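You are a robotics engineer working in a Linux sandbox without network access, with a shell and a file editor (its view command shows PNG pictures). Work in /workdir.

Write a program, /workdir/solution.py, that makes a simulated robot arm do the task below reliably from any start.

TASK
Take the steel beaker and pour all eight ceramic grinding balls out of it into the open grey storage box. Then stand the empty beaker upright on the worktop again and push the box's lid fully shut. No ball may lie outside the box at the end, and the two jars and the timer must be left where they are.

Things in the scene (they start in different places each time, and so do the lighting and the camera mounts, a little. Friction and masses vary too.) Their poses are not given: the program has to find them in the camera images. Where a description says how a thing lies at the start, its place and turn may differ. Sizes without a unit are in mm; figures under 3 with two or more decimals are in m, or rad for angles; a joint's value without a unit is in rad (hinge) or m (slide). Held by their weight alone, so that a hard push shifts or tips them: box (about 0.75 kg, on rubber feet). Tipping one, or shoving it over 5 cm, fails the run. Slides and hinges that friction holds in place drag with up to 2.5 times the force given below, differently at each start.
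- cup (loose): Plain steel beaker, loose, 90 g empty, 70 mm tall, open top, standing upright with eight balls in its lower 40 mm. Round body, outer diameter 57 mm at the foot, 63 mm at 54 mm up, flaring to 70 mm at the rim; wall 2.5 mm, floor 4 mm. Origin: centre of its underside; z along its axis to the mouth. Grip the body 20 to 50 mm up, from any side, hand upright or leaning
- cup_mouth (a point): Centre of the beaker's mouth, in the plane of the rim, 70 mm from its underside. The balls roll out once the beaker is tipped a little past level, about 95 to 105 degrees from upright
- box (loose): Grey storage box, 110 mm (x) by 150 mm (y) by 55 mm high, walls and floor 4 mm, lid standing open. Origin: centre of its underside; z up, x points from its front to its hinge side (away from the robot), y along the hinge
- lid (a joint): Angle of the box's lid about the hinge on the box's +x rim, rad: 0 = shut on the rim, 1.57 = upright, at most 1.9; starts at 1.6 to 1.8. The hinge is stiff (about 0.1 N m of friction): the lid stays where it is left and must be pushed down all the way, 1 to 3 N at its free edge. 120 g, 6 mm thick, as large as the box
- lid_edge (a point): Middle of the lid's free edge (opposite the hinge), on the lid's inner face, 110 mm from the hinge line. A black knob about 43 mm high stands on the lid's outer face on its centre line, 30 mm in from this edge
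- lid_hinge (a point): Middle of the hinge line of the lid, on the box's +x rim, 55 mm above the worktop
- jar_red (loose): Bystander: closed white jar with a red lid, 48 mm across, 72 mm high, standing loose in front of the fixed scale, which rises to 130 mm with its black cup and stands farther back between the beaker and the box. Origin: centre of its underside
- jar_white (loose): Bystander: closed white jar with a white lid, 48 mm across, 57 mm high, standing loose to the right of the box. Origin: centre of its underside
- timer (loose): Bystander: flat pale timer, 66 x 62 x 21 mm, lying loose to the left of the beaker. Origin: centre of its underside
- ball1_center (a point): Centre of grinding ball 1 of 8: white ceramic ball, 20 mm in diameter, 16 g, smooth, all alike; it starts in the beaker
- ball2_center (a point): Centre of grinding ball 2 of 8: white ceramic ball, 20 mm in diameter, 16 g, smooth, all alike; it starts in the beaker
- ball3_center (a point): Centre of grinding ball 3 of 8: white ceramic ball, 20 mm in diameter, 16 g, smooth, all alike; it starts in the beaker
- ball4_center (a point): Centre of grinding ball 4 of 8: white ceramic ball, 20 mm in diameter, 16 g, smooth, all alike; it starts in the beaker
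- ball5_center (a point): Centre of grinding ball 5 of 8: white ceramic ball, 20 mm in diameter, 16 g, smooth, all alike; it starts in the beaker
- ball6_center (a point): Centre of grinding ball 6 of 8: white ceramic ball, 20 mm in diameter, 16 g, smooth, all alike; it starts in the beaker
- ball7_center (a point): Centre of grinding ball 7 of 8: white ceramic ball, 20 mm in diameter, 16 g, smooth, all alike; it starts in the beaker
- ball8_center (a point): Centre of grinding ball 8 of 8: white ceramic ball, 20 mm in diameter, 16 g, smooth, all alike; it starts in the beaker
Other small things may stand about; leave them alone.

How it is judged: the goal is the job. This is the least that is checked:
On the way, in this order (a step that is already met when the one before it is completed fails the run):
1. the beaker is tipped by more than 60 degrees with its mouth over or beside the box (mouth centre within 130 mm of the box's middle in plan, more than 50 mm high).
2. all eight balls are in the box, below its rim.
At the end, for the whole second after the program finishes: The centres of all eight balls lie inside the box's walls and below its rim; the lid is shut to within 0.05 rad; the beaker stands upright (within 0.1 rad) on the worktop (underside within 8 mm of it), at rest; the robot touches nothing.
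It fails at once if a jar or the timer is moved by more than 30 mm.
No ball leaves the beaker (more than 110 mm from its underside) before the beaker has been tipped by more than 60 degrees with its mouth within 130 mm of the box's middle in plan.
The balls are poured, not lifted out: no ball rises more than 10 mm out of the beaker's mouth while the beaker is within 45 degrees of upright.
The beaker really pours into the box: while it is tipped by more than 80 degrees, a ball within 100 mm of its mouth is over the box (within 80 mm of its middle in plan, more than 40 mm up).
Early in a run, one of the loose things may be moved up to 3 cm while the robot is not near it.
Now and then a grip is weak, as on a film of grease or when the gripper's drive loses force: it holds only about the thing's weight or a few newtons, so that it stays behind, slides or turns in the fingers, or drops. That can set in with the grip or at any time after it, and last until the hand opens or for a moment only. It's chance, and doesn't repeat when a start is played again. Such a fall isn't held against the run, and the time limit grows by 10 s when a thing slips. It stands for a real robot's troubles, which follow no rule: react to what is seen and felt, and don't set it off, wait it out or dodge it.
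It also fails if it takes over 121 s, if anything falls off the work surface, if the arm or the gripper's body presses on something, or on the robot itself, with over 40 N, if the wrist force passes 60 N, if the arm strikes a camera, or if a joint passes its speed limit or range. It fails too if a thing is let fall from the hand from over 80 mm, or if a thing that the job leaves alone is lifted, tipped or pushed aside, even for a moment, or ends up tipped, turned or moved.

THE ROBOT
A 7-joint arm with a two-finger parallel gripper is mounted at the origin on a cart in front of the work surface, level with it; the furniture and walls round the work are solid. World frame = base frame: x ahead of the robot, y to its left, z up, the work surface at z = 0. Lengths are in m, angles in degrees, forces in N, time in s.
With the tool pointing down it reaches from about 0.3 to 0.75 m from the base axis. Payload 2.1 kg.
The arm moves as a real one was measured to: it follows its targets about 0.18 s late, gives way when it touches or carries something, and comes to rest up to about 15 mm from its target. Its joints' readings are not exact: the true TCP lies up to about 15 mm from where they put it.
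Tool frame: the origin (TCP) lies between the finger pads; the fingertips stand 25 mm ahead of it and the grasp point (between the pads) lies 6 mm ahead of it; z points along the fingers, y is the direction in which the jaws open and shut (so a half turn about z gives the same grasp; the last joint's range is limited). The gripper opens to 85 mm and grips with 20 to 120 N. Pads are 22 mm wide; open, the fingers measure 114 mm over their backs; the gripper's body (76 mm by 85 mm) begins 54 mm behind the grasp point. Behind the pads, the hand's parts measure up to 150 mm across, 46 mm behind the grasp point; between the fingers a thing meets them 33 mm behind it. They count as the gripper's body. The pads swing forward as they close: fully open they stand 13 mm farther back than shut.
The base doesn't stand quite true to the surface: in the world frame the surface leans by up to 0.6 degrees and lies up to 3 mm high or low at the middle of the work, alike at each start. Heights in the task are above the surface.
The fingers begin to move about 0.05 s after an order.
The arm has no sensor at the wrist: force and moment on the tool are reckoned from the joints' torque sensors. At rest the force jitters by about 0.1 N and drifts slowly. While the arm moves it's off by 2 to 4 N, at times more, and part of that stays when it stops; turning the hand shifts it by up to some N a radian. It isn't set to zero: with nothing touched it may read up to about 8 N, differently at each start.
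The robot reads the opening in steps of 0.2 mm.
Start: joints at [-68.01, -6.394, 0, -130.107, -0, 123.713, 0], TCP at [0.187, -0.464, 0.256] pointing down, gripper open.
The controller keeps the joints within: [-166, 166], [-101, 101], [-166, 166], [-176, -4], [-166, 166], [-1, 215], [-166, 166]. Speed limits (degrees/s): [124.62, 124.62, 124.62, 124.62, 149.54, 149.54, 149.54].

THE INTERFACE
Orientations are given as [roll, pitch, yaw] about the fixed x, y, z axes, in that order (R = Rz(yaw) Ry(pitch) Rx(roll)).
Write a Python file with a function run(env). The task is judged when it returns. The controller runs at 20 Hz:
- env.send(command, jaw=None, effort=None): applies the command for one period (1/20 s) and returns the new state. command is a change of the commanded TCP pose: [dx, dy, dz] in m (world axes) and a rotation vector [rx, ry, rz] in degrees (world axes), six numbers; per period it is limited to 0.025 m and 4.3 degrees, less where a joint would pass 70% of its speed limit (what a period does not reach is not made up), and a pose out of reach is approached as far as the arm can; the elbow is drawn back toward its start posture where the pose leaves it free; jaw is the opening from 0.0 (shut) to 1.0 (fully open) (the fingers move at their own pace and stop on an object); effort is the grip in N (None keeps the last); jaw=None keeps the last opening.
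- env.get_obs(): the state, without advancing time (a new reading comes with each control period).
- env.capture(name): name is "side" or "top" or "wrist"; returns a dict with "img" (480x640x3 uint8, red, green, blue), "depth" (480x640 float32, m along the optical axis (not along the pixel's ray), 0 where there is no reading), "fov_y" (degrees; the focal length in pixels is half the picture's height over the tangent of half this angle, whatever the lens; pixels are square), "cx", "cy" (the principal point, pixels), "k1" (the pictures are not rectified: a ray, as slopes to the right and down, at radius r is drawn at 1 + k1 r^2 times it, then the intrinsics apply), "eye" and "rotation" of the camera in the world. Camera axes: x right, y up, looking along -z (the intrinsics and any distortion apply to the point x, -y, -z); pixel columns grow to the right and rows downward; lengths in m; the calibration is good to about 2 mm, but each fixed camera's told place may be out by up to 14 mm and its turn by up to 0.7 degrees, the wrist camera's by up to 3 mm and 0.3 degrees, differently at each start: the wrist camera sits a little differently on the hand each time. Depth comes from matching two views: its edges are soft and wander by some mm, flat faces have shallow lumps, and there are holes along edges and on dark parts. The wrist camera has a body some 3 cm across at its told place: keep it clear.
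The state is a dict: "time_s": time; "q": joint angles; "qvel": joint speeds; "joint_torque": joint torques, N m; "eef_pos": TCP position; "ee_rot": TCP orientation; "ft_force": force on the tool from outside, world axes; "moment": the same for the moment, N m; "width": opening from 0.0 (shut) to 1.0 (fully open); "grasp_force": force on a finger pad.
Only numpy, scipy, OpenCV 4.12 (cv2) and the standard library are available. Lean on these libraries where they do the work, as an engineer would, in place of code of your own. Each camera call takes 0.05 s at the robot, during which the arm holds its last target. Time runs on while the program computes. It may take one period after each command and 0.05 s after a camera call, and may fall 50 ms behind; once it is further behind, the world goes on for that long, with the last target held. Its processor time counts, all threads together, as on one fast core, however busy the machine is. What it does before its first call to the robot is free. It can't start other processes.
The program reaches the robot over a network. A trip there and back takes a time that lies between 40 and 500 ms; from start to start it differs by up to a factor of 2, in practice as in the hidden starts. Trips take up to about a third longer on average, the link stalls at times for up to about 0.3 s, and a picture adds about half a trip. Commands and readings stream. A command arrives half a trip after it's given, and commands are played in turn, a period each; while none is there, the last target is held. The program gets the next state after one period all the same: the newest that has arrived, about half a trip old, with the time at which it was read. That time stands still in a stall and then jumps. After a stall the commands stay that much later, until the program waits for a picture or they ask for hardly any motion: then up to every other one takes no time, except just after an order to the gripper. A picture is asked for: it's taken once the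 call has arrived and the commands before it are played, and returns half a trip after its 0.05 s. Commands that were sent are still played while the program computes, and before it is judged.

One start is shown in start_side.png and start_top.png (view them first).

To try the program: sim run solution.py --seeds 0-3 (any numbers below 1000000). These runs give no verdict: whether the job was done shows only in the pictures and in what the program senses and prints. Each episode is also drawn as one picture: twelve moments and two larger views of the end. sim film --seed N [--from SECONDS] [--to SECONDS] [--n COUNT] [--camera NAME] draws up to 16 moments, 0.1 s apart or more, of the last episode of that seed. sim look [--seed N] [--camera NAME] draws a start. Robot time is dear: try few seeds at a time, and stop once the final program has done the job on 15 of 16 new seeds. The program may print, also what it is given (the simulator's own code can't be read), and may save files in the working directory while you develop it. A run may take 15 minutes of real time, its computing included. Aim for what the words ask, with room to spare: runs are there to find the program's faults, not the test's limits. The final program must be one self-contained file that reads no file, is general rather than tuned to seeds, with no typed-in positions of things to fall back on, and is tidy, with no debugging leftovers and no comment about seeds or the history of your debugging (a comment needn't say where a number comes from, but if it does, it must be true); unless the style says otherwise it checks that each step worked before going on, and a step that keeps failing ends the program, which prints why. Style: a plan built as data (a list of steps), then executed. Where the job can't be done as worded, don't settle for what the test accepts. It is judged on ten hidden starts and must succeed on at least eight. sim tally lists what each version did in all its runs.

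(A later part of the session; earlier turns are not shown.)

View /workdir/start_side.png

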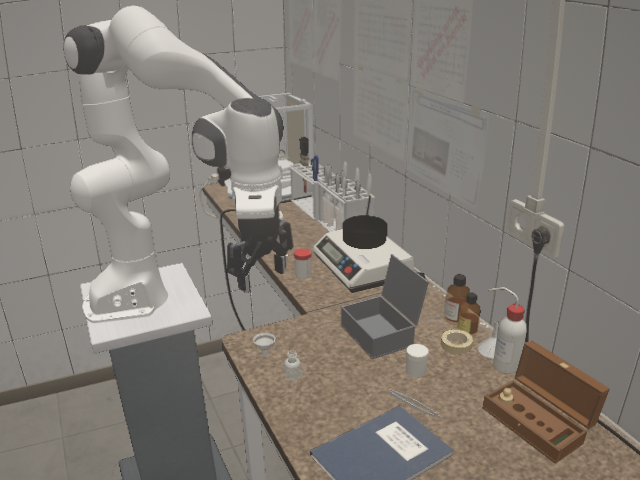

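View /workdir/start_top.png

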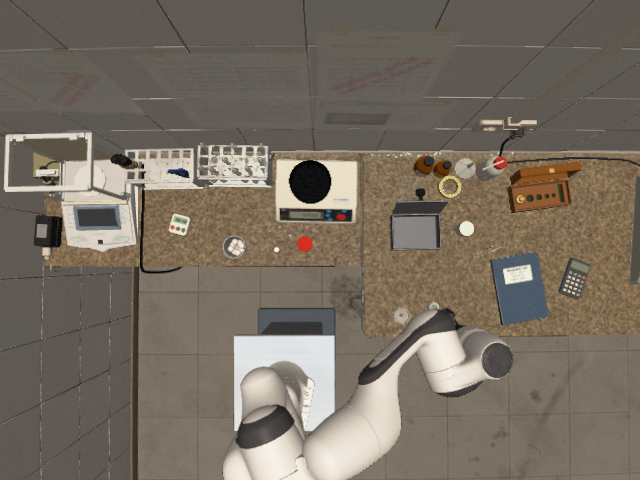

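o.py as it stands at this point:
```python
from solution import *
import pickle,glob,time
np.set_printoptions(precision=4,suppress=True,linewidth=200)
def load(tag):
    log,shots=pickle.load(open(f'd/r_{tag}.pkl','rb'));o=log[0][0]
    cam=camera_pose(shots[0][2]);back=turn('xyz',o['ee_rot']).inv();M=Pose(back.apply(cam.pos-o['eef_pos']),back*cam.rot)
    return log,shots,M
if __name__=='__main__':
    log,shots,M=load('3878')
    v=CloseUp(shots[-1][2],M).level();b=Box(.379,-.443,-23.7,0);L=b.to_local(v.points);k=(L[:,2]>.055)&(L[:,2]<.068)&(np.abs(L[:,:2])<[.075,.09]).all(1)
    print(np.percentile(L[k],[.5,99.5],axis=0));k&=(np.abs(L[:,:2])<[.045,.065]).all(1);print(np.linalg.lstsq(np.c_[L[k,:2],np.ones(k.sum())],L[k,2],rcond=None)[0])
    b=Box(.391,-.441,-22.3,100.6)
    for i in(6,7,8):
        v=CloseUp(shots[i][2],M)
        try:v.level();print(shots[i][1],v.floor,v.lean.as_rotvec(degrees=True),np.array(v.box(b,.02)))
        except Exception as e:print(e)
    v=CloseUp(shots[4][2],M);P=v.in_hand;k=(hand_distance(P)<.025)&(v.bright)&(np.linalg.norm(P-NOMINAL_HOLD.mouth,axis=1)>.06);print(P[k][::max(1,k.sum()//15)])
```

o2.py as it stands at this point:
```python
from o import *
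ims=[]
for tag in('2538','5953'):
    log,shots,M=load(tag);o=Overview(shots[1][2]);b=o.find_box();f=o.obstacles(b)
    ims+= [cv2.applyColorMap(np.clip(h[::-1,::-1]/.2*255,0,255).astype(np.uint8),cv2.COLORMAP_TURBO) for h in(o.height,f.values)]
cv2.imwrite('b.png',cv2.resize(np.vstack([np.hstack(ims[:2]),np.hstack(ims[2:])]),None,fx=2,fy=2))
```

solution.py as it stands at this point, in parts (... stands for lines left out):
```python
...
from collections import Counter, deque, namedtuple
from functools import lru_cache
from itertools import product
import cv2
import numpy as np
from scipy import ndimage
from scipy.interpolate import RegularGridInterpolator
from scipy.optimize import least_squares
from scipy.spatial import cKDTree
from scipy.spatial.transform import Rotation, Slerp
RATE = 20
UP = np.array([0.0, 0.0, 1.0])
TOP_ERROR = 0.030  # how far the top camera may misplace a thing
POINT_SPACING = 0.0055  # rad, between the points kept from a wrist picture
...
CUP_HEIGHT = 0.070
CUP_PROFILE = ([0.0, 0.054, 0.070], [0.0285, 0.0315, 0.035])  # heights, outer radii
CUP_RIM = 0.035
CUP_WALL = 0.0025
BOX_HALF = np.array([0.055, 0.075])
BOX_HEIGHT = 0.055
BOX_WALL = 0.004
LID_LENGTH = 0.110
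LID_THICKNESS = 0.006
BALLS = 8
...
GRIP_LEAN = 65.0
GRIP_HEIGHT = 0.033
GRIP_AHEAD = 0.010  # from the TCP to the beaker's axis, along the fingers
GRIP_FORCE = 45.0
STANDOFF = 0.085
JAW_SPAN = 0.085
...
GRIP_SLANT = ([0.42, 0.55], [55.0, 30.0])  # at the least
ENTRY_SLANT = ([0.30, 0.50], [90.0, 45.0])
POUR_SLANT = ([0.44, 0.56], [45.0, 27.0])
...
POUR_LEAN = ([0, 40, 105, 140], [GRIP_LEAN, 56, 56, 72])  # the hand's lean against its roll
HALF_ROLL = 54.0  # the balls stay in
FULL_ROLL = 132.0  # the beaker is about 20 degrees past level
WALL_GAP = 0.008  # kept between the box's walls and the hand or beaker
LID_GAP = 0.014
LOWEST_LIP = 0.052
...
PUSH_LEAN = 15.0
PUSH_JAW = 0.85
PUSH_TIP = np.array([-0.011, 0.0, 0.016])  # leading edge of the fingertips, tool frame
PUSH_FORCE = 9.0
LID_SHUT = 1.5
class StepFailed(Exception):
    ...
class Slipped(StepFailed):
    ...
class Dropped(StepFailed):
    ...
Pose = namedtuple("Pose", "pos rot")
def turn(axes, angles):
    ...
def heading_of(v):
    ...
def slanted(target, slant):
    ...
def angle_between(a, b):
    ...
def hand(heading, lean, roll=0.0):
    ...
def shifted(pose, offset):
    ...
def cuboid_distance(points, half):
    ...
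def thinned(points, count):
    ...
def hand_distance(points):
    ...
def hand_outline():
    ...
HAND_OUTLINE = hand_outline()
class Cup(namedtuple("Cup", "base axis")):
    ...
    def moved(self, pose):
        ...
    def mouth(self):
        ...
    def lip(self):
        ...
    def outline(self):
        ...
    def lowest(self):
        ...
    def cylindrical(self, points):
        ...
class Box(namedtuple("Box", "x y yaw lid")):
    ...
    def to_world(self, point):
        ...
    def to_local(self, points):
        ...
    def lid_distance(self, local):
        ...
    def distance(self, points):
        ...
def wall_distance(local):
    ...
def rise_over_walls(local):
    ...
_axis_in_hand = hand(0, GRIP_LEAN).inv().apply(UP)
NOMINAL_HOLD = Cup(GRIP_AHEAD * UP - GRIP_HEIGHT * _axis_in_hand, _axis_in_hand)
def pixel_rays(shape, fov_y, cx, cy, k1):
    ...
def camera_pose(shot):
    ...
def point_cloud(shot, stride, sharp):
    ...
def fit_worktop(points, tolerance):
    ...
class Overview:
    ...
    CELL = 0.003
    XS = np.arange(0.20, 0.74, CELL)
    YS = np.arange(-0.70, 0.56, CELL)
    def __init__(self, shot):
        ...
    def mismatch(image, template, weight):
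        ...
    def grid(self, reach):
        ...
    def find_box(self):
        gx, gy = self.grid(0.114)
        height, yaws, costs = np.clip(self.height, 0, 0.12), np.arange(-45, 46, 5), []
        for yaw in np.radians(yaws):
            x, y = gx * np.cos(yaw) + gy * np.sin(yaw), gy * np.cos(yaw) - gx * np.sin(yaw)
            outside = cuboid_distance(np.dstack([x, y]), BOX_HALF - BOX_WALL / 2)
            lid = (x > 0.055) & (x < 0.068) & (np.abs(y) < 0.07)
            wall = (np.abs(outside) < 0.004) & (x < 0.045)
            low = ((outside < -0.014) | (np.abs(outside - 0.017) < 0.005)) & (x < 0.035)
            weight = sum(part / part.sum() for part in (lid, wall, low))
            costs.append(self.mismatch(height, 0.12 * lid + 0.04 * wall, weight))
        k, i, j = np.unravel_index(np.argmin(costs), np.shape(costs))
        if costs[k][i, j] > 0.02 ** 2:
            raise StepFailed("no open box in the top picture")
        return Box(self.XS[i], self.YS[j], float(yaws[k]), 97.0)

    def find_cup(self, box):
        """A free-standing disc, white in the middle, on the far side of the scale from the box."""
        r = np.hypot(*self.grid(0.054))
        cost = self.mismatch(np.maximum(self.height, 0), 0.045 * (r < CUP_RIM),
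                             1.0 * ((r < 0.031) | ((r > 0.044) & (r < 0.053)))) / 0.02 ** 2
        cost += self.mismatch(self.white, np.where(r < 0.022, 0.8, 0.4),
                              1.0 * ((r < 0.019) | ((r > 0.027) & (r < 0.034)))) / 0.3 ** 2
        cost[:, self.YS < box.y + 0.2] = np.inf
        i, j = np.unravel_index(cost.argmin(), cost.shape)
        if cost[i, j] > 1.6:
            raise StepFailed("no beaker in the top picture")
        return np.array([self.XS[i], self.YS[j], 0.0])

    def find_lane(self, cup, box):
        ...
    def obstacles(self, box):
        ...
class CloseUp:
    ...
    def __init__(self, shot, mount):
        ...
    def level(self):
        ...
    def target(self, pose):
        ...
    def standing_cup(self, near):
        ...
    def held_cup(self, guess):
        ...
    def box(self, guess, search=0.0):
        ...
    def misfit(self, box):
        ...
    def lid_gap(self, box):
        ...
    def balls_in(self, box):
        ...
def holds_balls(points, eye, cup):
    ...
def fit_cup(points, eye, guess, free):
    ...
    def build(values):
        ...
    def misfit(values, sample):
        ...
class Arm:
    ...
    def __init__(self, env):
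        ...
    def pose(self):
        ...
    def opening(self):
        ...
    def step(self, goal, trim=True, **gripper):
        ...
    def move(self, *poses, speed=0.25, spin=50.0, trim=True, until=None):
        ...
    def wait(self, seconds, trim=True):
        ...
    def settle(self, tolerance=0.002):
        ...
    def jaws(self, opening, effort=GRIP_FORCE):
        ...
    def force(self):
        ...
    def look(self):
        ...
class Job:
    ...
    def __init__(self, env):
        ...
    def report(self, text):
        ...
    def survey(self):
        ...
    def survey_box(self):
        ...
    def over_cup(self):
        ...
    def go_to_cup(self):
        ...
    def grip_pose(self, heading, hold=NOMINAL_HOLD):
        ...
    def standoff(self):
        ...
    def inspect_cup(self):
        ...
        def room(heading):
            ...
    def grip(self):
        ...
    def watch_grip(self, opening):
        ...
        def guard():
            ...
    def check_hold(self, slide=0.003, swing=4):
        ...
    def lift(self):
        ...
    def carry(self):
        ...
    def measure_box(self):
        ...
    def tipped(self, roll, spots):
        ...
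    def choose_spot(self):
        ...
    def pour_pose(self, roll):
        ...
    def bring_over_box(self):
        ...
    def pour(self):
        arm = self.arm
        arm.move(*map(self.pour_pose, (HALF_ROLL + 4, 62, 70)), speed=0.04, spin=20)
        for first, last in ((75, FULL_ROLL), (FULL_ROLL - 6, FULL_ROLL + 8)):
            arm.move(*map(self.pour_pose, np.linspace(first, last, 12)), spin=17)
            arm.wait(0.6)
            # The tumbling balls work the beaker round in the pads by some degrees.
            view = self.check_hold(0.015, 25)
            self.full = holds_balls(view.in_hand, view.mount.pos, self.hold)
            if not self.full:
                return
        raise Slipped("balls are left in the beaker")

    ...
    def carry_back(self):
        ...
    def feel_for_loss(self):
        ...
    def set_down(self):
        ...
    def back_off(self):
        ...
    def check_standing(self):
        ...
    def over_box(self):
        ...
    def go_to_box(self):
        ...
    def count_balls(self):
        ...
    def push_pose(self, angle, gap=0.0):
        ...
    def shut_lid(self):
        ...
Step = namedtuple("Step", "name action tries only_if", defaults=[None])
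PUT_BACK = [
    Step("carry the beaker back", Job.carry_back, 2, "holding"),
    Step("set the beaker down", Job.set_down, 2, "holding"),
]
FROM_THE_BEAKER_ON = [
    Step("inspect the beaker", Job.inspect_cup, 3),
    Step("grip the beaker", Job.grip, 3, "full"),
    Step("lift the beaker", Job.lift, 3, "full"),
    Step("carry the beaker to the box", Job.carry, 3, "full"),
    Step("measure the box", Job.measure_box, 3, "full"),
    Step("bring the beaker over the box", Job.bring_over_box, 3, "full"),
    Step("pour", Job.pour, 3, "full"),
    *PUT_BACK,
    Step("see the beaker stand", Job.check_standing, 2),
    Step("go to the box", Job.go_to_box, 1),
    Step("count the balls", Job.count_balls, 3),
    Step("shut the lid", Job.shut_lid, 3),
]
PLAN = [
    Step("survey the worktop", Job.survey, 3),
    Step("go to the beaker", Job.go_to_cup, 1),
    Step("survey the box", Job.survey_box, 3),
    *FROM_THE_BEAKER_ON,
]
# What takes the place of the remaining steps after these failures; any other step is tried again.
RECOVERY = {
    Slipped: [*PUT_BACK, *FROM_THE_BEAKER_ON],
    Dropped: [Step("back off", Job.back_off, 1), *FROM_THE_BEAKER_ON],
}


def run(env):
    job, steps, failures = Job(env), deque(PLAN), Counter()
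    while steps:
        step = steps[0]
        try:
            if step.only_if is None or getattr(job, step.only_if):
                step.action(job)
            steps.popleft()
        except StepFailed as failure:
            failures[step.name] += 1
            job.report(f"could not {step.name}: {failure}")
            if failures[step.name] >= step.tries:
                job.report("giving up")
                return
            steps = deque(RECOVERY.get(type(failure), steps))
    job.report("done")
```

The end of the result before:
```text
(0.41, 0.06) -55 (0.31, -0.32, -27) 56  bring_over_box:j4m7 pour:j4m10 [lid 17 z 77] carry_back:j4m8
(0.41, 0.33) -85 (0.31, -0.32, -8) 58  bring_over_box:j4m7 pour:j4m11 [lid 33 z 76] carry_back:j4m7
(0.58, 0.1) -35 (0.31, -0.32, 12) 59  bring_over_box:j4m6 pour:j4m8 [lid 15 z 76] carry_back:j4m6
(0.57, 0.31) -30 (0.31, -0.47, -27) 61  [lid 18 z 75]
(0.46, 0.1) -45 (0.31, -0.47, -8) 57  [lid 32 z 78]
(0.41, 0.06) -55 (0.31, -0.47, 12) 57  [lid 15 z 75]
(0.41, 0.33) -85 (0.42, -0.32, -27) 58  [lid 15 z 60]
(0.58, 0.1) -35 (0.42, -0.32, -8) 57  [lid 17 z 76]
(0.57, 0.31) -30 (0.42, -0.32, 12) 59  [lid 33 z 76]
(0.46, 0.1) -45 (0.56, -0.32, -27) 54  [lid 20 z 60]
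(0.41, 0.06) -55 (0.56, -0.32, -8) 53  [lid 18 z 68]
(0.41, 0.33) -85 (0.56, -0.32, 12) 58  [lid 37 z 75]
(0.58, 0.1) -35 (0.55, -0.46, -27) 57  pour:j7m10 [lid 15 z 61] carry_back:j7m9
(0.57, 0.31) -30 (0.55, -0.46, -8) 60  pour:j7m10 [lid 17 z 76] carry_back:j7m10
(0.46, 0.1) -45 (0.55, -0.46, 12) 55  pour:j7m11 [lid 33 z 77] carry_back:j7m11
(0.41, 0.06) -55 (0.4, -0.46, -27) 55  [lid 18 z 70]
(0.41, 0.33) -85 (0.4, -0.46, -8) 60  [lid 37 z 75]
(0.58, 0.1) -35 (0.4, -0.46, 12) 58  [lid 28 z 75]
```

```bash
cd /workdir; cat > ed.py <<'E'
import re
s=open('solution.py').read()
def rep(a,b):
    global s
    assert s.count(a)==1,a
    s=s.replace(a,b)
def between(a,b,new):
    global s
    i=s.index(a);j=s.index(b,i) if b else len(s);s=s[:i]+new+s[j:]
s=re.sub(r'\n *(print|self\.report)\(f?"DBG.*','',s)
s=re.sub(r' DBG .*"\)','")',s)
rep('''            if not self.full:
                return
''','''            if not self.full:
                self.report("the beaker is empty")
                return
''')
between('def run(env)',None,'''def execute(job, plan, recovery):
    """Work through the steps; False if one of them keeps failing."""
    steps, failures = deque(plan), Counter()
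    while steps:
        step = steps[0]
        try:
            if step.only_if is None or getattr(job, step.only_if):
                step.action(job)
            steps.popleft()
        except StepFailed as failure:
            failures[step.name] += 1
            job.report(f"could not {step.name}: {failure}")
            if failures[step.name] >= step.tries:
                return False
            steps = deque(recovery.get(type(failure), steps))
    return True


def run(env):
    job = Job(env)
    if execute(job, PLAN, RECOVERY):
        job.report("done")
    else:
        job.report("giving up: that step keeps failing")
        execute(job, PUT_BACK, {})
''')
open('solution.py','w').write(s)
E
python3 ed.py; cat solution.py; cat > o2.py <<'E'
from o import *
import solution
src=open('solution.py').read().replace("        if costs[k][i, j] >","        print('box',round(costs[k][i,j]/.02**2,2),round(self.XS[i],3),end=' ')\n        if costs[k][i, j] >").replace("        if cost[i, j] >","        c2=cost.copy();c2[max(i-20,0):i+20,j-20:j+20]=9;print('cup',cost[i,j].round(2),c2.min().round(2),end=' ')\n        if cost[i, j] >")
g={};exec(src,g)
for f in glob.glob('d/r_*.pkl'):
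    log,shots,M=load(f[4:8]);o=g['Overview'](shots[1][2]);b=o.find_box();c=o.find_cup(b);print(np.array(o.find_lane(c,b)))
E
python3 o2.py
```

```text
"""Pour the grinding balls from the beaker into the box, stand the beaker back, shut the lid.

The top camera finds the things roughly; the wrist camera measures them close up, relative to
the hand. The beaker is held with a leaning hand and emptied by rolling the last joint, toward
the open lid. The job is the list PLAN at the end of this file. Units: m, degrees, N, s.
"""
from collections import Counter, deque, namedtuple
from functools import lru_cache
from itertools import product

import cv2
import numpy as np
from scipy import ndimage
from scipy.interpolate import RegularGridInterpolator
from scipy.optimize import least_squares
from scipy.spatial import cKDTree
from scipy.spatial.transform import Rotation, Slerp

RATE = 20
UP = np.array([0.0, 0.0, 1.0])
TOP_ERROR = 0.030  # how far the top camera may misplace a thing
POINT_SPACING = 0.0055  # rad, between the points kept from a wrist picture

# The things.
CUP_HEIGHT = 0.070
CUP_PROFILE = ([0.0, 0.054, 0.070], [0.0285, 0.0315, 0.035])  # heights, outer radii
CUP_RIM = 0.035
CUP_WALL = 0.0025
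BOX_HALF = np.array([0.055, 0.075])
BOX_HEIGHT = 0.055
BOX_WALL = 0.004
LID_LENGTH = 0.110
LID_THICKNESS = 0.006
BALLS = 8

# The grip on the beaker.
GRIP_LEAN = 65.0
GRIP_HEIGHT = 0.033
GRIP_AHEAD = 0.010  # from the TCP to the beaker's axis, along the fingers
GRIP_FORCE = 45.0
STANDOFF = 0.085
JAW_SPAN = 0.085

# A leaning hand heads to the right of the line from the base to its target, the more so the
# nearer the target: (distances, angles). This keeps the elbow and the wrist off their limits.
GRIP_SLANT = ([0.42, 0.55], [55.0, 30.0])  # at the least
ENTRY_SLANT = ([0.30, 0.50], [90.0, 45.0])
POUR_SLANT = ([0.44, 0.56], [45.0, 27.0])

# The pour.
POUR_LEAN = ([0, 40, 105, 140], [GRIP_LEAN, 56, 56, 72])  # the hand's lean against its roll
HALF_ROLL = 54.0  # the balls stay in
FULL_ROLL = 132.0  # the beaker is about 20 degrees past level
WALL_GAP = 0.008  # kept between the box's walls and the hand or beaker
LID_GAP = 0.014
LOWEST_LIP = 0.052

# The push on the lid, made with the fingers astride its knob.
PUSH_LEAN = 15.0
PUSH_JAW = 0.85
PUSH_TIP = np.array([-0.011, 0.0, 0.016])  # leading edge of the fingertips, tool frame
PUSH_FORCE = 9.0
LID_SHUT = 1.5


class StepFailed(Exception):
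    """A step's check did not hold."""


class Slipped(StepFailed):
    """The beaker no longer lies in the fingers as it should."""


class Dropped(StepFailed):
    """The beaker has left the fingers."""


# ---------------------------------------------------------------- geometry

Pose = namedtuple("Pose", "pos rot")


def turn(axes, angles):
    return Rotation.from_euler(axes, angles, degrees=True)


def heading_of(v):
    return np.degrees(np.arctan2(v[1], v[0]))


def slanted(target, slant):
    return heading_of(target) - np.interp(np.hypot(*target[:2]), *slant)


def angle_between(a, b):
    return np.degrees(np.arccos(np.clip(a @ b, -1.0, 1.0)))


def hand(heading, lean, roll=0.0):
    """Fingers leaning from straight down toward `heading`, the camera on that same side."""
    return turn("ZYZ", [heading, 180.0 - lean, -roll])


def shifted(pose, offset):
    return Pose(pose.pos + offset, pose.rot)


def cuboid_distance(points, half):
    d = np.abs(points) - half
    return np.linalg.norm(np.maximum(d, 0), axis=-1) + np.minimum(d.max(axis=-1), 0)


def thinned(points, count):
    return points[::len(points) // count + 1]


def hand_distance(points):
    """Distance of tool-frame points from the open hand, its camera and the wrist."""
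    folded = np.c_[points[:, 0], np.abs(points[:, 1]), points[:, 2]]
    parts = [([0, 0.050, -0.007], [0.011, 0.008, 0.020]),
             ([0, 0.048, -0.055], [0.020, 0.027, 0.028]),
             ([0, 0, -0.100], [0.038, 0.043, 0.052]),
             ([0, 0, -0.220], [0.050, 0.050, 0.072]),
             ([-0.070, 0, -0.118], [0.018, 0.040, 0.018])]
    return np.min([cuboid_distance(folded - centre, half) for centre, half in parts], axis=0)


def hand_outline():
    """Tool-frame points along the outer edges of the hand as it holds the beaker, and its camera."""
    corners = np.array([(0.011, 0.038, 0.020), (0.011, 0.039, -0.019), (0.014, 0.047, -0.026),
                        (0.014, 0.058, -0.039), (0.014, 0.070, -0.067), (0.014, 0.064, -0.082),
                        (0.030, 0.035, -0.090), (0.032, 0.032, -0.150), (0.036, 0.036, -0.200)])
    edge = np.linspace(corners[:-1], corners[1:], 6).reshape(-1, 3)
    camera = [-0.070, 0.020, -0.118] + 0.017 * np.array(list(product((-1, 0, 1), repeat=3)))
    return np.vstack([camera] + [edge * [sx, sy, 1] for sx, sy in product((1, -1), repeat=2)])


HAND_OUTLINE = hand_outline()


class Cup(namedtuple("Cup", "base axis")):
    """The beaker: centre of its underside and its axis."""

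    def moved(self, pose):
        return Cup(pose.pos + pose.rot.apply(self.base), pose.rot.apply(self.axis))

    @property
    def mouth(self):
        return self.base + CUP_HEIGHT * self.axis

    @property
    def lip(self):
        """The lowest point of the rim; it moves to the mouth's centre as the beaker comes upright."""
        down = self.axis * self.axis[2] - UP
        return self.mouth + CUP_RIM * down / max(np.linalg.norm(down), 0.7)

    @property
    def outline(self):
        angles = np.radians(np.arange(0, 360, 15))
        ring = np.c_[np.cos(angles), np.sin(angles)] @ np.linalg.svd([self.axis])[2][1:]
        return np.vstack([self.base + h * self.axis + np.interp(h, *CUP_PROFILE) * ring
                          for h in np.linspace(0, CUP_HEIGHT, 8)])

    @property
    def lowest(self):
        slope = np.linalg.norm(self.axis[:2])
        return min(self.base[2] - CUP_PROFILE[1][0] * slope, self.mouth[2] - CUP_RIM * slope)

    def cylindrical(self, points):
        """Height along the axis and offset from it."""
        height = (points - self.base) @ self.axis
        return height, points - self.base - np.outer(height, self.axis)


class Box(namedtuple("Box", "x y yaw lid")):
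    """The box: its place and turn on the worktop and the angle of its lid."""

    def to_world(self, point):
        return turn("z", self.yaw).apply(point) + [self.x, self.y, 0]

    def to_local(self, points):
        return (points - [self.x, self.y, 0]) @ turn("z", self.yaw).as_matrix()

    def lid_distance(self, local):
        on_lid = (local - [BOX_HALF[0], 0, BOX_HEIGHT]) @ turn("y", self.lid).as_matrix()
        half = np.array([LID_LENGTH / 2, BOX_HALF[1], LID_THICKNESS / 2])
        return cuboid_distance(on_lid - half * [-1, 0, 1], half)

    def distance(self, points):
        local = self.to_local(points)
        return np.minimum(np.maximum(wall_distance(local), local[:, 2] - BOX_HEIGHT), self.lid_distance(local))


def wall_distance(local):
    """Distance in plan of box-frame points from the box's walls."""
    return np.abs(cuboid_distance(local[..., :2], BOX_HALF - BOX_WALL / 2)) - BOX_WALL / 2


def rise_over_walls(local):
    """How far sets of box-frame points must be raised to keep clear of the walls."""
    ridge = BOX_HEIGHT + WALL_GAP - 2 * np.maximum(wall_distance(local) - WALL_GAP / 2, 0)
    return (ridge - local[..., 2]).max(axis=-1)


_axis_in_hand = hand(0, GRIP_LEAN).inv().apply(UP)
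NOMINAL_HOLD = Cup(GRIP_AHEAD * UP - GRIP_HEIGHT * _axis_in_hand, _axis_in_hand)


# ---------------------------------------------------------------- perception

@lru_cache(maxsize=None)
def pixel_rays(shape, fov_y, cx, cy, k1):
    focal = shape[0] / 2 / np.tan(np.radians(fov_y) / 2)
    matrix = np.array([[focal, 0, cx], [0, focal, cy], [0, 0, 1]])
    pixels = np.indices(shape, np.float32)[::-1].reshape(2, -1).T
    slopes = cv2.undistortPoints(pixels[:, None], matrix, np.array([k1, 0, 0, 0]))[:, 0]
    return np.c_[slopes[:, 0], -slopes[:, 1], -np.ones(len(slopes))].reshape(*shape, 3)


def camera_pose(shot):
    return Pose(np.asarray(shot["eye"]), turn("xyz", shot["rotation"]))


def point_cloud(shot, stride, sharp):
    """World points and their colours; `sharp` drops the points smeared across depth edges."""
    depth = shot["depth"]
    rays = pixel_rays(depth.shape, shot["fov_y"], shot["cx"], shot["cy"], shot["k1"])
    if sharp:
        kernel = np.ones((3, 3), np.uint8)
        spread = cv2.dilate(depth, kernel) - cv2.erode(np.where(depth > 0, depth, np.float32(9)), kernel)
        depth = np.where(spread < 0.03 * depth, depth, 0)
    rays, depth, colour = (a[::stride, ::stride] for a in (rays, depth, shot["img"]))
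    seen = depth > 0
    camera = camera_pose(shot)
    return (rays[seen] * depth[seen, None]) @ camera.rot.as_matrix().T + camera.pos, colour[seen]


def fit_worktop(points, tolerance):
    """Coefficients of the plane z = a x + b y + c, by random sample consensus."""
    points = thinned(points[np.abs(points[:, 2]) < 0.04], 3000)
    if len(points) < 200:
        raise StepFailed("the worktop is not in view")
    rows, z = np.c_[points[:, :2], np.ones(len(points))], points[:, 2]
    triples = np.random.default_rng(0).integers(len(points), size=(150, 3))
    planes = (np.linalg.pinv(rows[triples]) @ z[triples, None])[..., 0]
    plane = planes[(np.abs(rows @ planes.T - z[:, None]) < tolerance).sum(axis=0).argmax()]
    for _ in range(3):
        near = np.abs(rows @ plane - z) < tolerance
        plane = np.linalg.lstsq(rows[near], z[near], rcond=None)[0]
    return plane


class Overview:
    """Height and brightness maps of the arm's workspace, from the top camera."""

    CELL = 0.003
    XS = np.arange(0.20, 0.74, CELL)
    YS = np.arange(-0.70, 0.56, CELL)

    def __init__(self, shot):
        points, colour = point_cloud(shot, 1, sharp=False)
        shape = (len(self.XS), len(self.YS))
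        cells = np.rint((points[:, :2] - [self.XS[0], self.YS[0]]) / self.CELL).astype(int)
        keep = ((cells >= 0) & (cells < shape)).all(axis=1) & (points[:, 2] < 0.3)
        points, colour, cells = points[keep], colour[keep], cells[keep]
        plane = fit_worktop(points, 0.005)
        points[:, 2] -= points[:, :2] @ plane[:2] + plane[2]
        order = np.argsort(points[:, 2])
        source = np.full(shape, -1)
        source[tuple(cells[order].T)] = order
        nearest = ndimage.distance_transform_edt(source < 0, return_distances=False, return_indices=True)
        source = source[tuple(nearest)]
        self.height = points[source, 2]
        self.white = colour.min(axis=1)[source] / np.percentile(colour.min(axis=1), 98)

    @staticmethod
    def mismatch(image, template, weight):
        """Weighted mean square difference from the template, at every cell."""
        image, weight = image.astype(np.float32), weight / weight.sum()
        return (cv2.filter2D(image ** 2, -1, weight) - 2 * cv2.filter2D(image, -1, template * weight)
                + (template ** 2 * weight).sum())

    def grid(self, reach):
        steps = np.arange(-round(reach / self.CELL), round(reach / self.CELL) + 1) * self.CELL
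        return np.meshgrid(steps, steps, indexing="ij")

    def find_box(self):
        gx, gy = self.grid(0.114)
        height, yaws, costs = np.clip(self.height, 0, 0.12), np.arange(-45, 46, 5), []
        for yaw in np.radians(yaws):
            x, y = gx * np.cos(yaw) + gy * np.sin(yaw), gy * np.cos(yaw) - gx * np.sin(yaw)
            outside = cuboid_distance(np.dstack([x, y]), BOX_HALF - BOX_WALL / 2)
            lid = (x > 0.055) & (x < 0.068) & (np.abs(y) < 0.07)
            wall = (np.abs(outside) < 0.004) & (x < 0.045)
            low = ((outside < -0.014) | (np.abs(outside - 0.017) < 0.005)) & (x < 0.035)
            weight = sum(part / part.sum() for part in (lid, wall, low))
            costs.append(self.mismatch(height, 0.12 * lid + 0.04 * wall, weight))
        k, i, j = np.unravel_index(np.argmin(costs), np.shape(costs))
        if costs[k][i, j] > 0.02 ** 2:
            raise StepFailed("no open box in the top picture")
        return Box(self.XS[i], self.YS[j], float(yaws[k]), 97.0)

    def find_cup(self, box):
        """A free-standing disc, white in the middle, on the far side of the scale from the box."""
        r = np.hypot(*self.grid(0.054))
        cost = self.mismatch(np.maximum(self.height, 0), 0.045 * (r < CUP_RIM),
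                             1.0 * ((r < 0.031) | ((r > 0.044) & (r < 0.053)))) / 0.02 ** 2
        cost += self.mismatch(self.white, np.where(r < 0.022, 0.8, 0.4),
                              1.0 * ((r < 0.019) | ((r > 0.027) & (r < 0.034)))) / 0.3 ** 2
        cost[:, self.YS < box.y + 0.2] = np.inf
        i, j = np.unravel_index(cost.argmin(), cost.shape)
        if cost[i, j] > 1.6:
            raise StepFailed("no beaker in the top picture")
        return np.array([self.XS[i], self.YS[j], 0.0])

    def find_lane(self, cup, box):
        """x of the lowest way over the worktop from beaker to box, and the tallest thing on it."""
        stretch = self.height[:, (self.YS > box.y + 0.14) & (self.YS < cup[1] - 0.05)]
        stretch = ndimage.median_filter(stretch, 3)
        tallest = ndimage.maximum_filter1d(stretch.max(axis=1), round(0.14 / self.CELL))
        void = ndimage.maximum_filter1d((stretch < -0.05).mean(axis=1), round(0.13 / self.CELL))
        i = np.argmin(np.maximum(tallest, CUP_HEIGHT) + (void > 0.2) + 0.1 * self.XS)
        return self.XS[i], max(tallest[i], CUP_HEIGHT)

    def obstacles(self, box):
        """A function that gives the height of whatever, other than the box, stands near each point."""
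        x, y = np.meshgrid(self.XS, self.YS, indexing="ij")
        local = box.to_local(np.c_[x.ravel(), y.ravel(), np.zeros(x.size)])
        on_box = cuboid_distance(local[:, :2] - [0.03, 0], [0.11, 0.10]).reshape(x.shape) < 0
        height = ndimage.median_filter(np.where(on_box, 0, self.height), 3)
        disc = (np.hypot(*self.grid(TOP_ERROR)) <= TOP_ERROR).astype(np.uint8)
        return RegularGridInterpolator((self.XS, self.YS), cv2.dilate(height, disc), "nearest",
                                       bounds_error=False, fill_value=0.0)


class CloseUp:
    """A wrist picture. `points` are levelled about the TCP, with z the height over the worktop."""

    def __init__(self, shot, mount):
        camera = camera_pose(shot)
        rot = camera.rot * mount.rot.inv()
        self.tool = Pose(camera.pos - rot.apply(mount.pos), rot)
        self.mount = mount
        self.raw, colour = point_cloud(shot, 2, sharp=True)
        self.in_hand = (self.raw - self.tool.pos) @ rot.as_matrix()
        self.bright = colour.max(axis=1) > 55

    def level(self):
        plane = fit_worktop(self.raw[np.linalg.norm(self.in_hand, axis=1) < 0.5], 0.002)
        self.floor = plane @ [*self.tool.pos[:2], 1]
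        self.lean = Rotation.align_vectors([[-plane[0], -plane[1], 1]], [UP])[0]
        self.hand = Pose(self.tool.pos - self.floor * UP, self.lean.inv() * self.tool.rot)
        self.points = self.in_hand @ self.hand.rot.as_matrix().T + self.hand.pos
        self.eye = self.hand.pos + self.hand.rot.apply(self.mount.pos)
< truncated lines 355-612 >
...ands on its place, as upright as the hand allows."""
        rot = hand(heading, min(angle_between(hold.axis, -UP), GRIP_LEAN + 6))
        cup = hold.moved(Pose(np.zeros(3), rot))
        return Pose(self.cup.base - [*cup.base[:2], cup.lowest], rot)

    def standoff(self):
        grip = self.grip_pose(self.heading)
        return self.stand.target(shifted(grip, grip.rot.apply(-STANDOFF * UP) + 0.015 * UP))

    def inspect_cup(self):
        """Measure the beaker, look into it, and take the side from which the hand has the most room."""
        self.arm.move(self.over_cup(), speed=0.15, spin=35)
        view = self.stand = self.arm.look().level()
        self.cup = view.standing_cup(self.cup.base)
        self.full = holds_balls(view.points, view.eye, self.cup)
        reach = np.linalg.norm(view.points[:, :2] - self.cup.base[:2], axis=1)
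        near = (reach > CUP_RIM + 0.010) & (reach < 0.25) & (view.points[:, 2] > 0.010)
        scene = thinned(view.points[near][hand_distance(view.in_hand[near]) > 0.03], 5000)

        def room(heading):
            grip = self.grip_pose(heading)
            gaps = hand_distance(grip.rot.inv().apply(scene - grip.pos))
            return np.sort(np.r_[gaps, [0.025] * 5])[4]

        usual = heading_of(self.cup.base) - 57
        headings = np.linspace(usual - 30, slanted(self.cup.base, GRIP_SLANT), 12)
        self.heading = max(headings, key=lambda h: room(h) - 1e-4 * abs(h - usual))
        self.report(f"beaker at {self.cup.base[:2].round(3)}, to be gripped toward {self.heading:.0f} deg "
                    f"with {room(self.heading) * 1000:.0f} mm of room")

    def grip(self):
        arm = self.arm
        arm.move(self.standoff(), speed=0.15, spin=35)
        arm.settle(0.005)
        self.stand = arm.look().level()
        self.cup = self.stand.standing_cup(self.cup.base)
        grip = self.stand.target(self.grip_pose(self.heading))
        arm.move(shifted(grip, grip.rot.apply(-0.05 * UP)), speed=0.08)
        arm.move(grip, speed=0.05)
        arm.settle(0.0025)
        arm.jaws(0.0)
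        self.hold, self.way, self.holding = NOMINAL_HOLD, [], True
        if not 0.055 < arm.opening < 0.066:
            raise Slipped(f"the fingers closed to {arm.opening * 1000:.0f} mm")
        self.check_hold(0.010, 8)
        self.watch_grip(arm.opening)

    def watch_grip(self, opening):
        """From now on, note the way and feel for a failing grip after every command."""
        arm = self.arm

        def guard():
            self.way.append(arm.goal)
            self.feel_for_loss()
            if abs(arm.opening - opening) > 0.0018:
                raise Slipped(f"the opening changed to {arm.opening * 1000:.0f} mm")
            if arm.state["grasp_force"] < 0.6 * GRIP_FORCE:
                raise Slipped(f"the grip fell to {arm.state['grasp_force']:.0f} N")

        arm.guard = guard

    def check_hold(self, slide=0.003, swing=4):
        """Measure the beaker in the hand; it must lie about as it did before."""
        view = self.arm.look()
        before, self.hold = self.hold, view.held_cup(self.hold)
        slid = np.linalg.norm(self.hold.mouth - before.mouth)
        turned = angle_between(self.hold.axis, before.axis)
        if slid > slide or turned > swing:
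            raise Slipped(f"the beaker slid {slid * 1000:.0f} mm and turned {turned:.0f} deg")
        return view

    def lift(self):
        """Try the grip just over the worktop, where a fall does no harm."""
        self.arm.move(shifted(self.arm.goal, 0.022 * UP), speed=0.06)
        self.arm.wait(0.4)
        self.check_hold()

    # Pouring.

    def carry(self):
        """Along the lane, to where the camera sees the box past the beaker."""
        arm = self.arm
        z, rot = self.carry_height + self.stand.floor, arm.goal.rot
        outlook = np.array([self.lane, self.box.y + 0.30, z + 0.005])
        arm.move(Pose(np.array([*arm.goal.pos[:2], z]), rot), speed=0.12)
        arm.move(Pose(np.array([self.lane, arm.goal.pos[1], z]), rot),
                 Pose(outlook, hand(heading_of(self.box[:2] - outlook[:2]), GRIP_LEAN - 8)), speed=0.2, spin=40)

    def measure_box(self):
        self.arm.wait(0.3)
        self.site = self.check_hold().level()
        self.box = self.site.box(self.box, search=0.06)
        self.report(f"box at {np.round(self.box[:2], 3)}, turned {self.box.yaw:.0f} deg")

    def tipped(self, roll, spots):
        """The hand's turn at this roll and the lip's offset from the TCP; then, for each box-frame
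        spot, the lowest place for the lip over it and the room that leaves to the lid."""
        rot = hand(slanted(self.box, POUR_SLANT), np.interp(roll, *POUR_LEAN), roll)
        cup = self.hold.moved(Pose(np.zeros(3), rot))
        shape = turn("z", -self.box.yaw).apply(np.vstack([rot.apply(HAND_OUTLINE), cup.outline]) - cup.lip)
        early = np.interp(roll, [35, 70], [1, 0])
        lips = spots + early * np.array([-0.03, 0, 0])
        placed = shape + lips[:, None]
        ground = self.obstacles(self.box.to_world(placed.reshape(-1, 3))[:, :2]).reshape(placed.shape[:2])
        rise = np.maximum(rise_over_walls(placed), (ground + WALL_GAP - placed[..., 2]).max(axis=1))
        lips[:, 2] = np.maximum(rise, LOWEST_LIP) + early * 0.025
        return rot, cup.lip, lips, self.box.lid_distance(shape + lips[:, None]).min(axis=1)

    def choose_spot(self):
        """Put the lip where the balls fall least, with the hand and the beaker clear of the lid."""
        spots = np.array(list(product(np.arange(-0.025, 0.016, 0.005), np.arange(-0.03, 0.016, 0.0075), [0.0])))
        cost = 0.1 * np.linalg.norm(spots - [-0.01, -0.02, 0], axis=1)
        for roll, share in ((35, 0), (55, 0), (70, 0), (85, 0.35), (100, 0.4), (115, 0.25), (FULL_ROLL, 0)):
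            _, _, lips, room = self.tipped(roll, spots)
            cost += share * lips[:, 2] + 10 * np.maximum(LID_GAP - room, 0)
        self.spot = spots[cost.argmin()]

    def pour_pose(self, roll):
        rot, offset, lips, _ = self.tipped(roll, self.spot[None])
        return self.site.target(Pose(self.box.to_world(lips[0]) - offset, rot))

    def bring_over_box(self):
        """Enter in front of the lid, tip the beaker half way and measure the box once more."""
        arm = self.arm
        self.choose_spot()
        entry = self.box.to_world([-0.04, 0.17, self.carry_height])
        entry[0] = min(entry[0], self.lane)
        arm.move(self.site.target(Pose(entry, hand(slanted(entry, ENTRY_SLANT), GRIP_LEAN))),
                 *map(self.pour_pose, (35, HALF_ROLL)), speed=0.15, spin=35)
        arm.wait(0.5)
        self.site = self.check_hold().level()
        self.box = self.site.box(self.box, search=0.01)
        self.choose_spot()

    def pour(self):
        arm = self.arm
        arm.move(*map(self.pour_pose, (HALF_ROLL + 4, 62, 70)), speed=0.04, spin=20)
        for first, last in ((75, FULL_ROLL), (FULL_ROLL - 6, FULL_ROLL + 8)):
            arm.move(*map(self.pour_pose, np.linspace(first, last, 12)), spin=17)
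            arm.wait(0.6)
            # The tumbling balls work the beaker round in the pads by some degrees.
            view = self.check_hold(0.015, 25)
            self.full = holds_balls(view.in_hand, view.mount.pos, self.hold)
            if not self.full:
                self.report("the beaker is empty")
                return
        raise Slipped("balls are left in the beaker")

    # Standing the beaker back.

    def carry_back(self):
        """Go back the way the beaker came, at carrying height, to a little over its place."""
        arm, z = self.arm, self.stand.floor + self.carry_height
        arm.guard = self.feel_for_loss
        away = [pose for pose in self.way[::-1] if np.linalg.norm((pose.pos - self.way[0].pos)[:2]) > 0.01]
        if away:
            raised = [shifted(pose, max(z - pose.pos[2], 0) * UP) for pose in away[::5] + self.way[:1]]
            arm.move(*raised, speed=0.2, spin=60)
            arm.move(shifted(self.way[0], 0.03 * UP), speed=0.15)

    def feel_for_loss(self):
        if self.arm.opening < 0.045:
            raise Dropped("the fingers are empty")

    def set_down(self):
        arm = self.arm
        arm.guard = None
        arm.wait(0.3)
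        self.feel_for_loss()
        self.stand = arm.look().level()
        try:
            self.hold = self.stand.held_cup(self.hold)
        except Slipped:
            self.report("the beaker's lie in the fingers is unclear: lowering it to where it was gripped")
            down = Pose(self.stand.target(self.grip_pose(self.heading)).pos, arm.goal.rot)
        else:
            down = self.stand.target(self.grip_pose(self.heading, self.hold))
            down.pos[2] = max(down.pos[2] - 0.001, self.stand.floor + GRIP_HEIGHT - 0.004)
        arm.move(shifted(down, 0.012 * UP), speed=0.06)
        arm.move(down, speed=0.03)
        arm.wait(0.5)
        arm.jaws(1.0)
        self.holding = False
        arm.move(shifted(arm.goal, arm.goal.rot.apply(-0.05 * UP)), self.standoff(), speed=0.1)

    def back_off(self):
        """After a drop: open the hand, rise, and expect the beaker under where the hand was."""
        arm = self.arm
        arm.guard, self.holding = None, False
        self.cup = Cup(arm.pose.pos * [1, 1, 0], UP)
        arm.jaws(1.0)
        arm.move(Pose(np.array([*arm.goal.pos[:2], 0.22]), arm.goal.rot), speed=0.15)

    def check_standing(self):
        self.arm.wait(0.3)
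        self.stand = self.arm.look().level()
        self.cup = self.stand.standing_cup(self.cup.base)
        self.report(f"beaker stands at {self.cup.base[:2].round(3)}")

    # Shutting the box.

    def over_box(self):
        return Pose(self.box.to_world([0.05, 0, 0.235]), hand(self.box.yaw + 180, -5))

    def go_to_box(self):
        self.arm.move(self.over_cup(), speed=0.15, spin=35)
        self.arm.move(Pose(np.array([self.lane, self.box.y + 0.3, 0.25]), hand(-100, 10)),
                      self.over_box(), speed=0.3, spin=60)

    def count_balls(self):
        self.arm.wait(0.5)
        self.site = self.arm.look().level()
        self.box = self.site.box(self.box, search=0.03)
        count = self.site.balls_in(self.box)
        self.report(f"{count} balls in the box, lid at {self.box.lid:.0f} deg")
        if count < BALLS:
            raise StepFailed(f"only {count} balls are seen in the box")

    def push_pose(self, angle, gap=0.0):
        """The fingertips `gap` off the lid's outer face at this lid angle.

        They slide toward the hinge as the lid shuts, so that their friction holds the box down.
        """
        rot = hand(self.box.yaw + 180, -PUSH_LEAN)
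        radius = np.interp(angle, [0, 100], [0.078, 0.094])
        tip = turn("y", angle).apply([-radius, 0, LID_THICKNESS + gap]) + [BOX_HALF[0], 0, BOX_HEIGHT]
        return self.site.target(Pose(self.box.to_world(tip) - rot.apply(PUSH_TIP), rot))

    def shut_lid(self):
        arm, start = self.arm, max(self.box.lid, 8)
        arm.step(arm.goal, jaw=PUSH_JAW)
        behind = self.push_pose(start, np.interp(start, [75, 105], [0.015, 0.026]))
        arm.move(shifted(behind, behind.rot.apply(-0.05 * UP)), speed=0.15)
        arm.move(behind, speed=0.08)
        arm.settle(0.004)
        arm.move(*map(self.push_pose, np.linspace(start, 8, 12)), speed=0.05, trim=False)
        arm.wait(0.3, False)
        free = arm.force()[2]
        arm.move(self.push_pose(0, -0.02), speed=0.02, trim=False,
                 until=lambda: arm.state["ft_force"][2] - free > PUSH_FORCE)
        arm.wait(0.5, False)
        arm.move(shifted(arm.goal, 0.08 * UP), speed=0.15, trim=False)
        arm.move(self.over_box())
        arm.wait(0.4)
        self.site = arm.look().level()
        self.box = min((self.box._replace(lid=float(a)) for a in range(0, 110, 3)), key=self.site.misfit)
        self.box = self.site.box(self.box)
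        gap = self.site.lid_gap(self.box) if self.box.lid < 20 else self.box.lid
        self.report(f"lid at {gap:.1f} deg")
        if gap > LID_SHUT:
            raise StepFailed(f"the lid stands {gap:.1f} deg open")


# ---------------------------------------------------------------- the plan

# A step is tried up to `tries` times, and is skipped unless the job's flag named `only_if` is set.
Step = namedtuple("Step", "name action tries only_if", defaults=[None])

PUT_BACK = [
    Step("carry the beaker back", Job.carry_back, 2, "holding"),
    Step("set the beaker down", Job.set_down, 2, "holding"),
]
FROM_THE_BEAKER_ON = [
    Step("inspect the beaker", Job.inspect_cup, 3),
    Step("grip the beaker", Job.grip, 3, "full"),
    Step("lift the beaker", Job.lift, 3, "full"),
    Step("carry the beaker to the box", Job.carry, 3, "full"),
    Step("measure the box", Job.measure_box, 3, "full"),
    Step("bring the beaker over the box", Job.bring_over_box, 3, "full"),
    Step("pour", Job.pour, 3, "full"),
    *PUT_BACK,
    Step("see the beaker stand", Job.check_standing, 2),
    Step("go to the box", Job.go_to_box, 1),
    Step("count the balls", Job.count_balls, 3),
    Step("shut the lid", Job.shut_lid, 3),
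]
PLAN = [
    Step("survey the worktop", Job.survey, 3),
    Step("go to the beaker", Job.go_to_cup, 1),
    Step("survey the box", Job.survey_box, 3),
    *FROM_THE_BEAKER_ON,
]
# What takes the place of the remaining steps after these failures; any other step is tried again.
RECOVERY = {
    Slipped: [*PUT_BACK, *FROM_THE_BEAKER_ON],
    Dropped: [Step("back off", Job.back_off, 1), *FROM_THE_BEAKER_ON],
}


def execute(job, plan, recovery):
    """Work through the steps; False if one of them keeps failing."""
    steps, failures = deque(plan), Counter()
    while steps:
        step = steps[0]
        try:
            if step.only_if is None or getattr(job, step.only_if):
                step.action(job)
            steps.popleft()
        except StepFailed as failure:
            failures[step.name] += 1
            job.report(f"could not {step.name}: {failure}")
            if failures[step.name] >= step.tries:
                return False
            steps = deque(recovery.get(type(failure), steps))
    return True


def run(env):
    job = Job(env)
    if execute(job, PLAN, RECOVERY):
        job.report("done")
    else:
        job.report("giving up: that step keeps failing")
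        execute(job, PUT_BACK, {})
box 0.8 0.311 cup 0.71 1.87 [0.413  0.0802]
box 0.41 0.488 cup 0.53 1.76 [0.434  0.0773]
box 0.51 0.443 cup 0.63 1.76 [0.434  0.0764]
box 0.34 0.554 cup 0.69 1.82 [0.449  0.0748]
box 0.24 0.494 cup 0.62 1.84 [0.434  0.0769]
box 0.29 0.398 cup 0.62 1.81 [0.443  0.0775]
box 0.3 0.446 cup 0.58 1.6 [0.458  0.0772]
box 0.35 0.482 cup 0.66 1.93 [0.437  0.0758]
box 0.45 0.473 cup 0.77 1.89 [0.422  0.0733]
box 0.41 0.434 cup 0.46 1.69 [0.434 0.077]
box 0.34 0.392 cup 0.55 1.6 [0.443  0.0791]
box 0.43 0.515 cup 0.55 1.98 [0.434  0.0793]
box 0.31 0.482 cup 0.76 1.45 [0.431  0.0729]
box 0.23 0.455 cup 0.62 1.74 [0.425 0.076]
```

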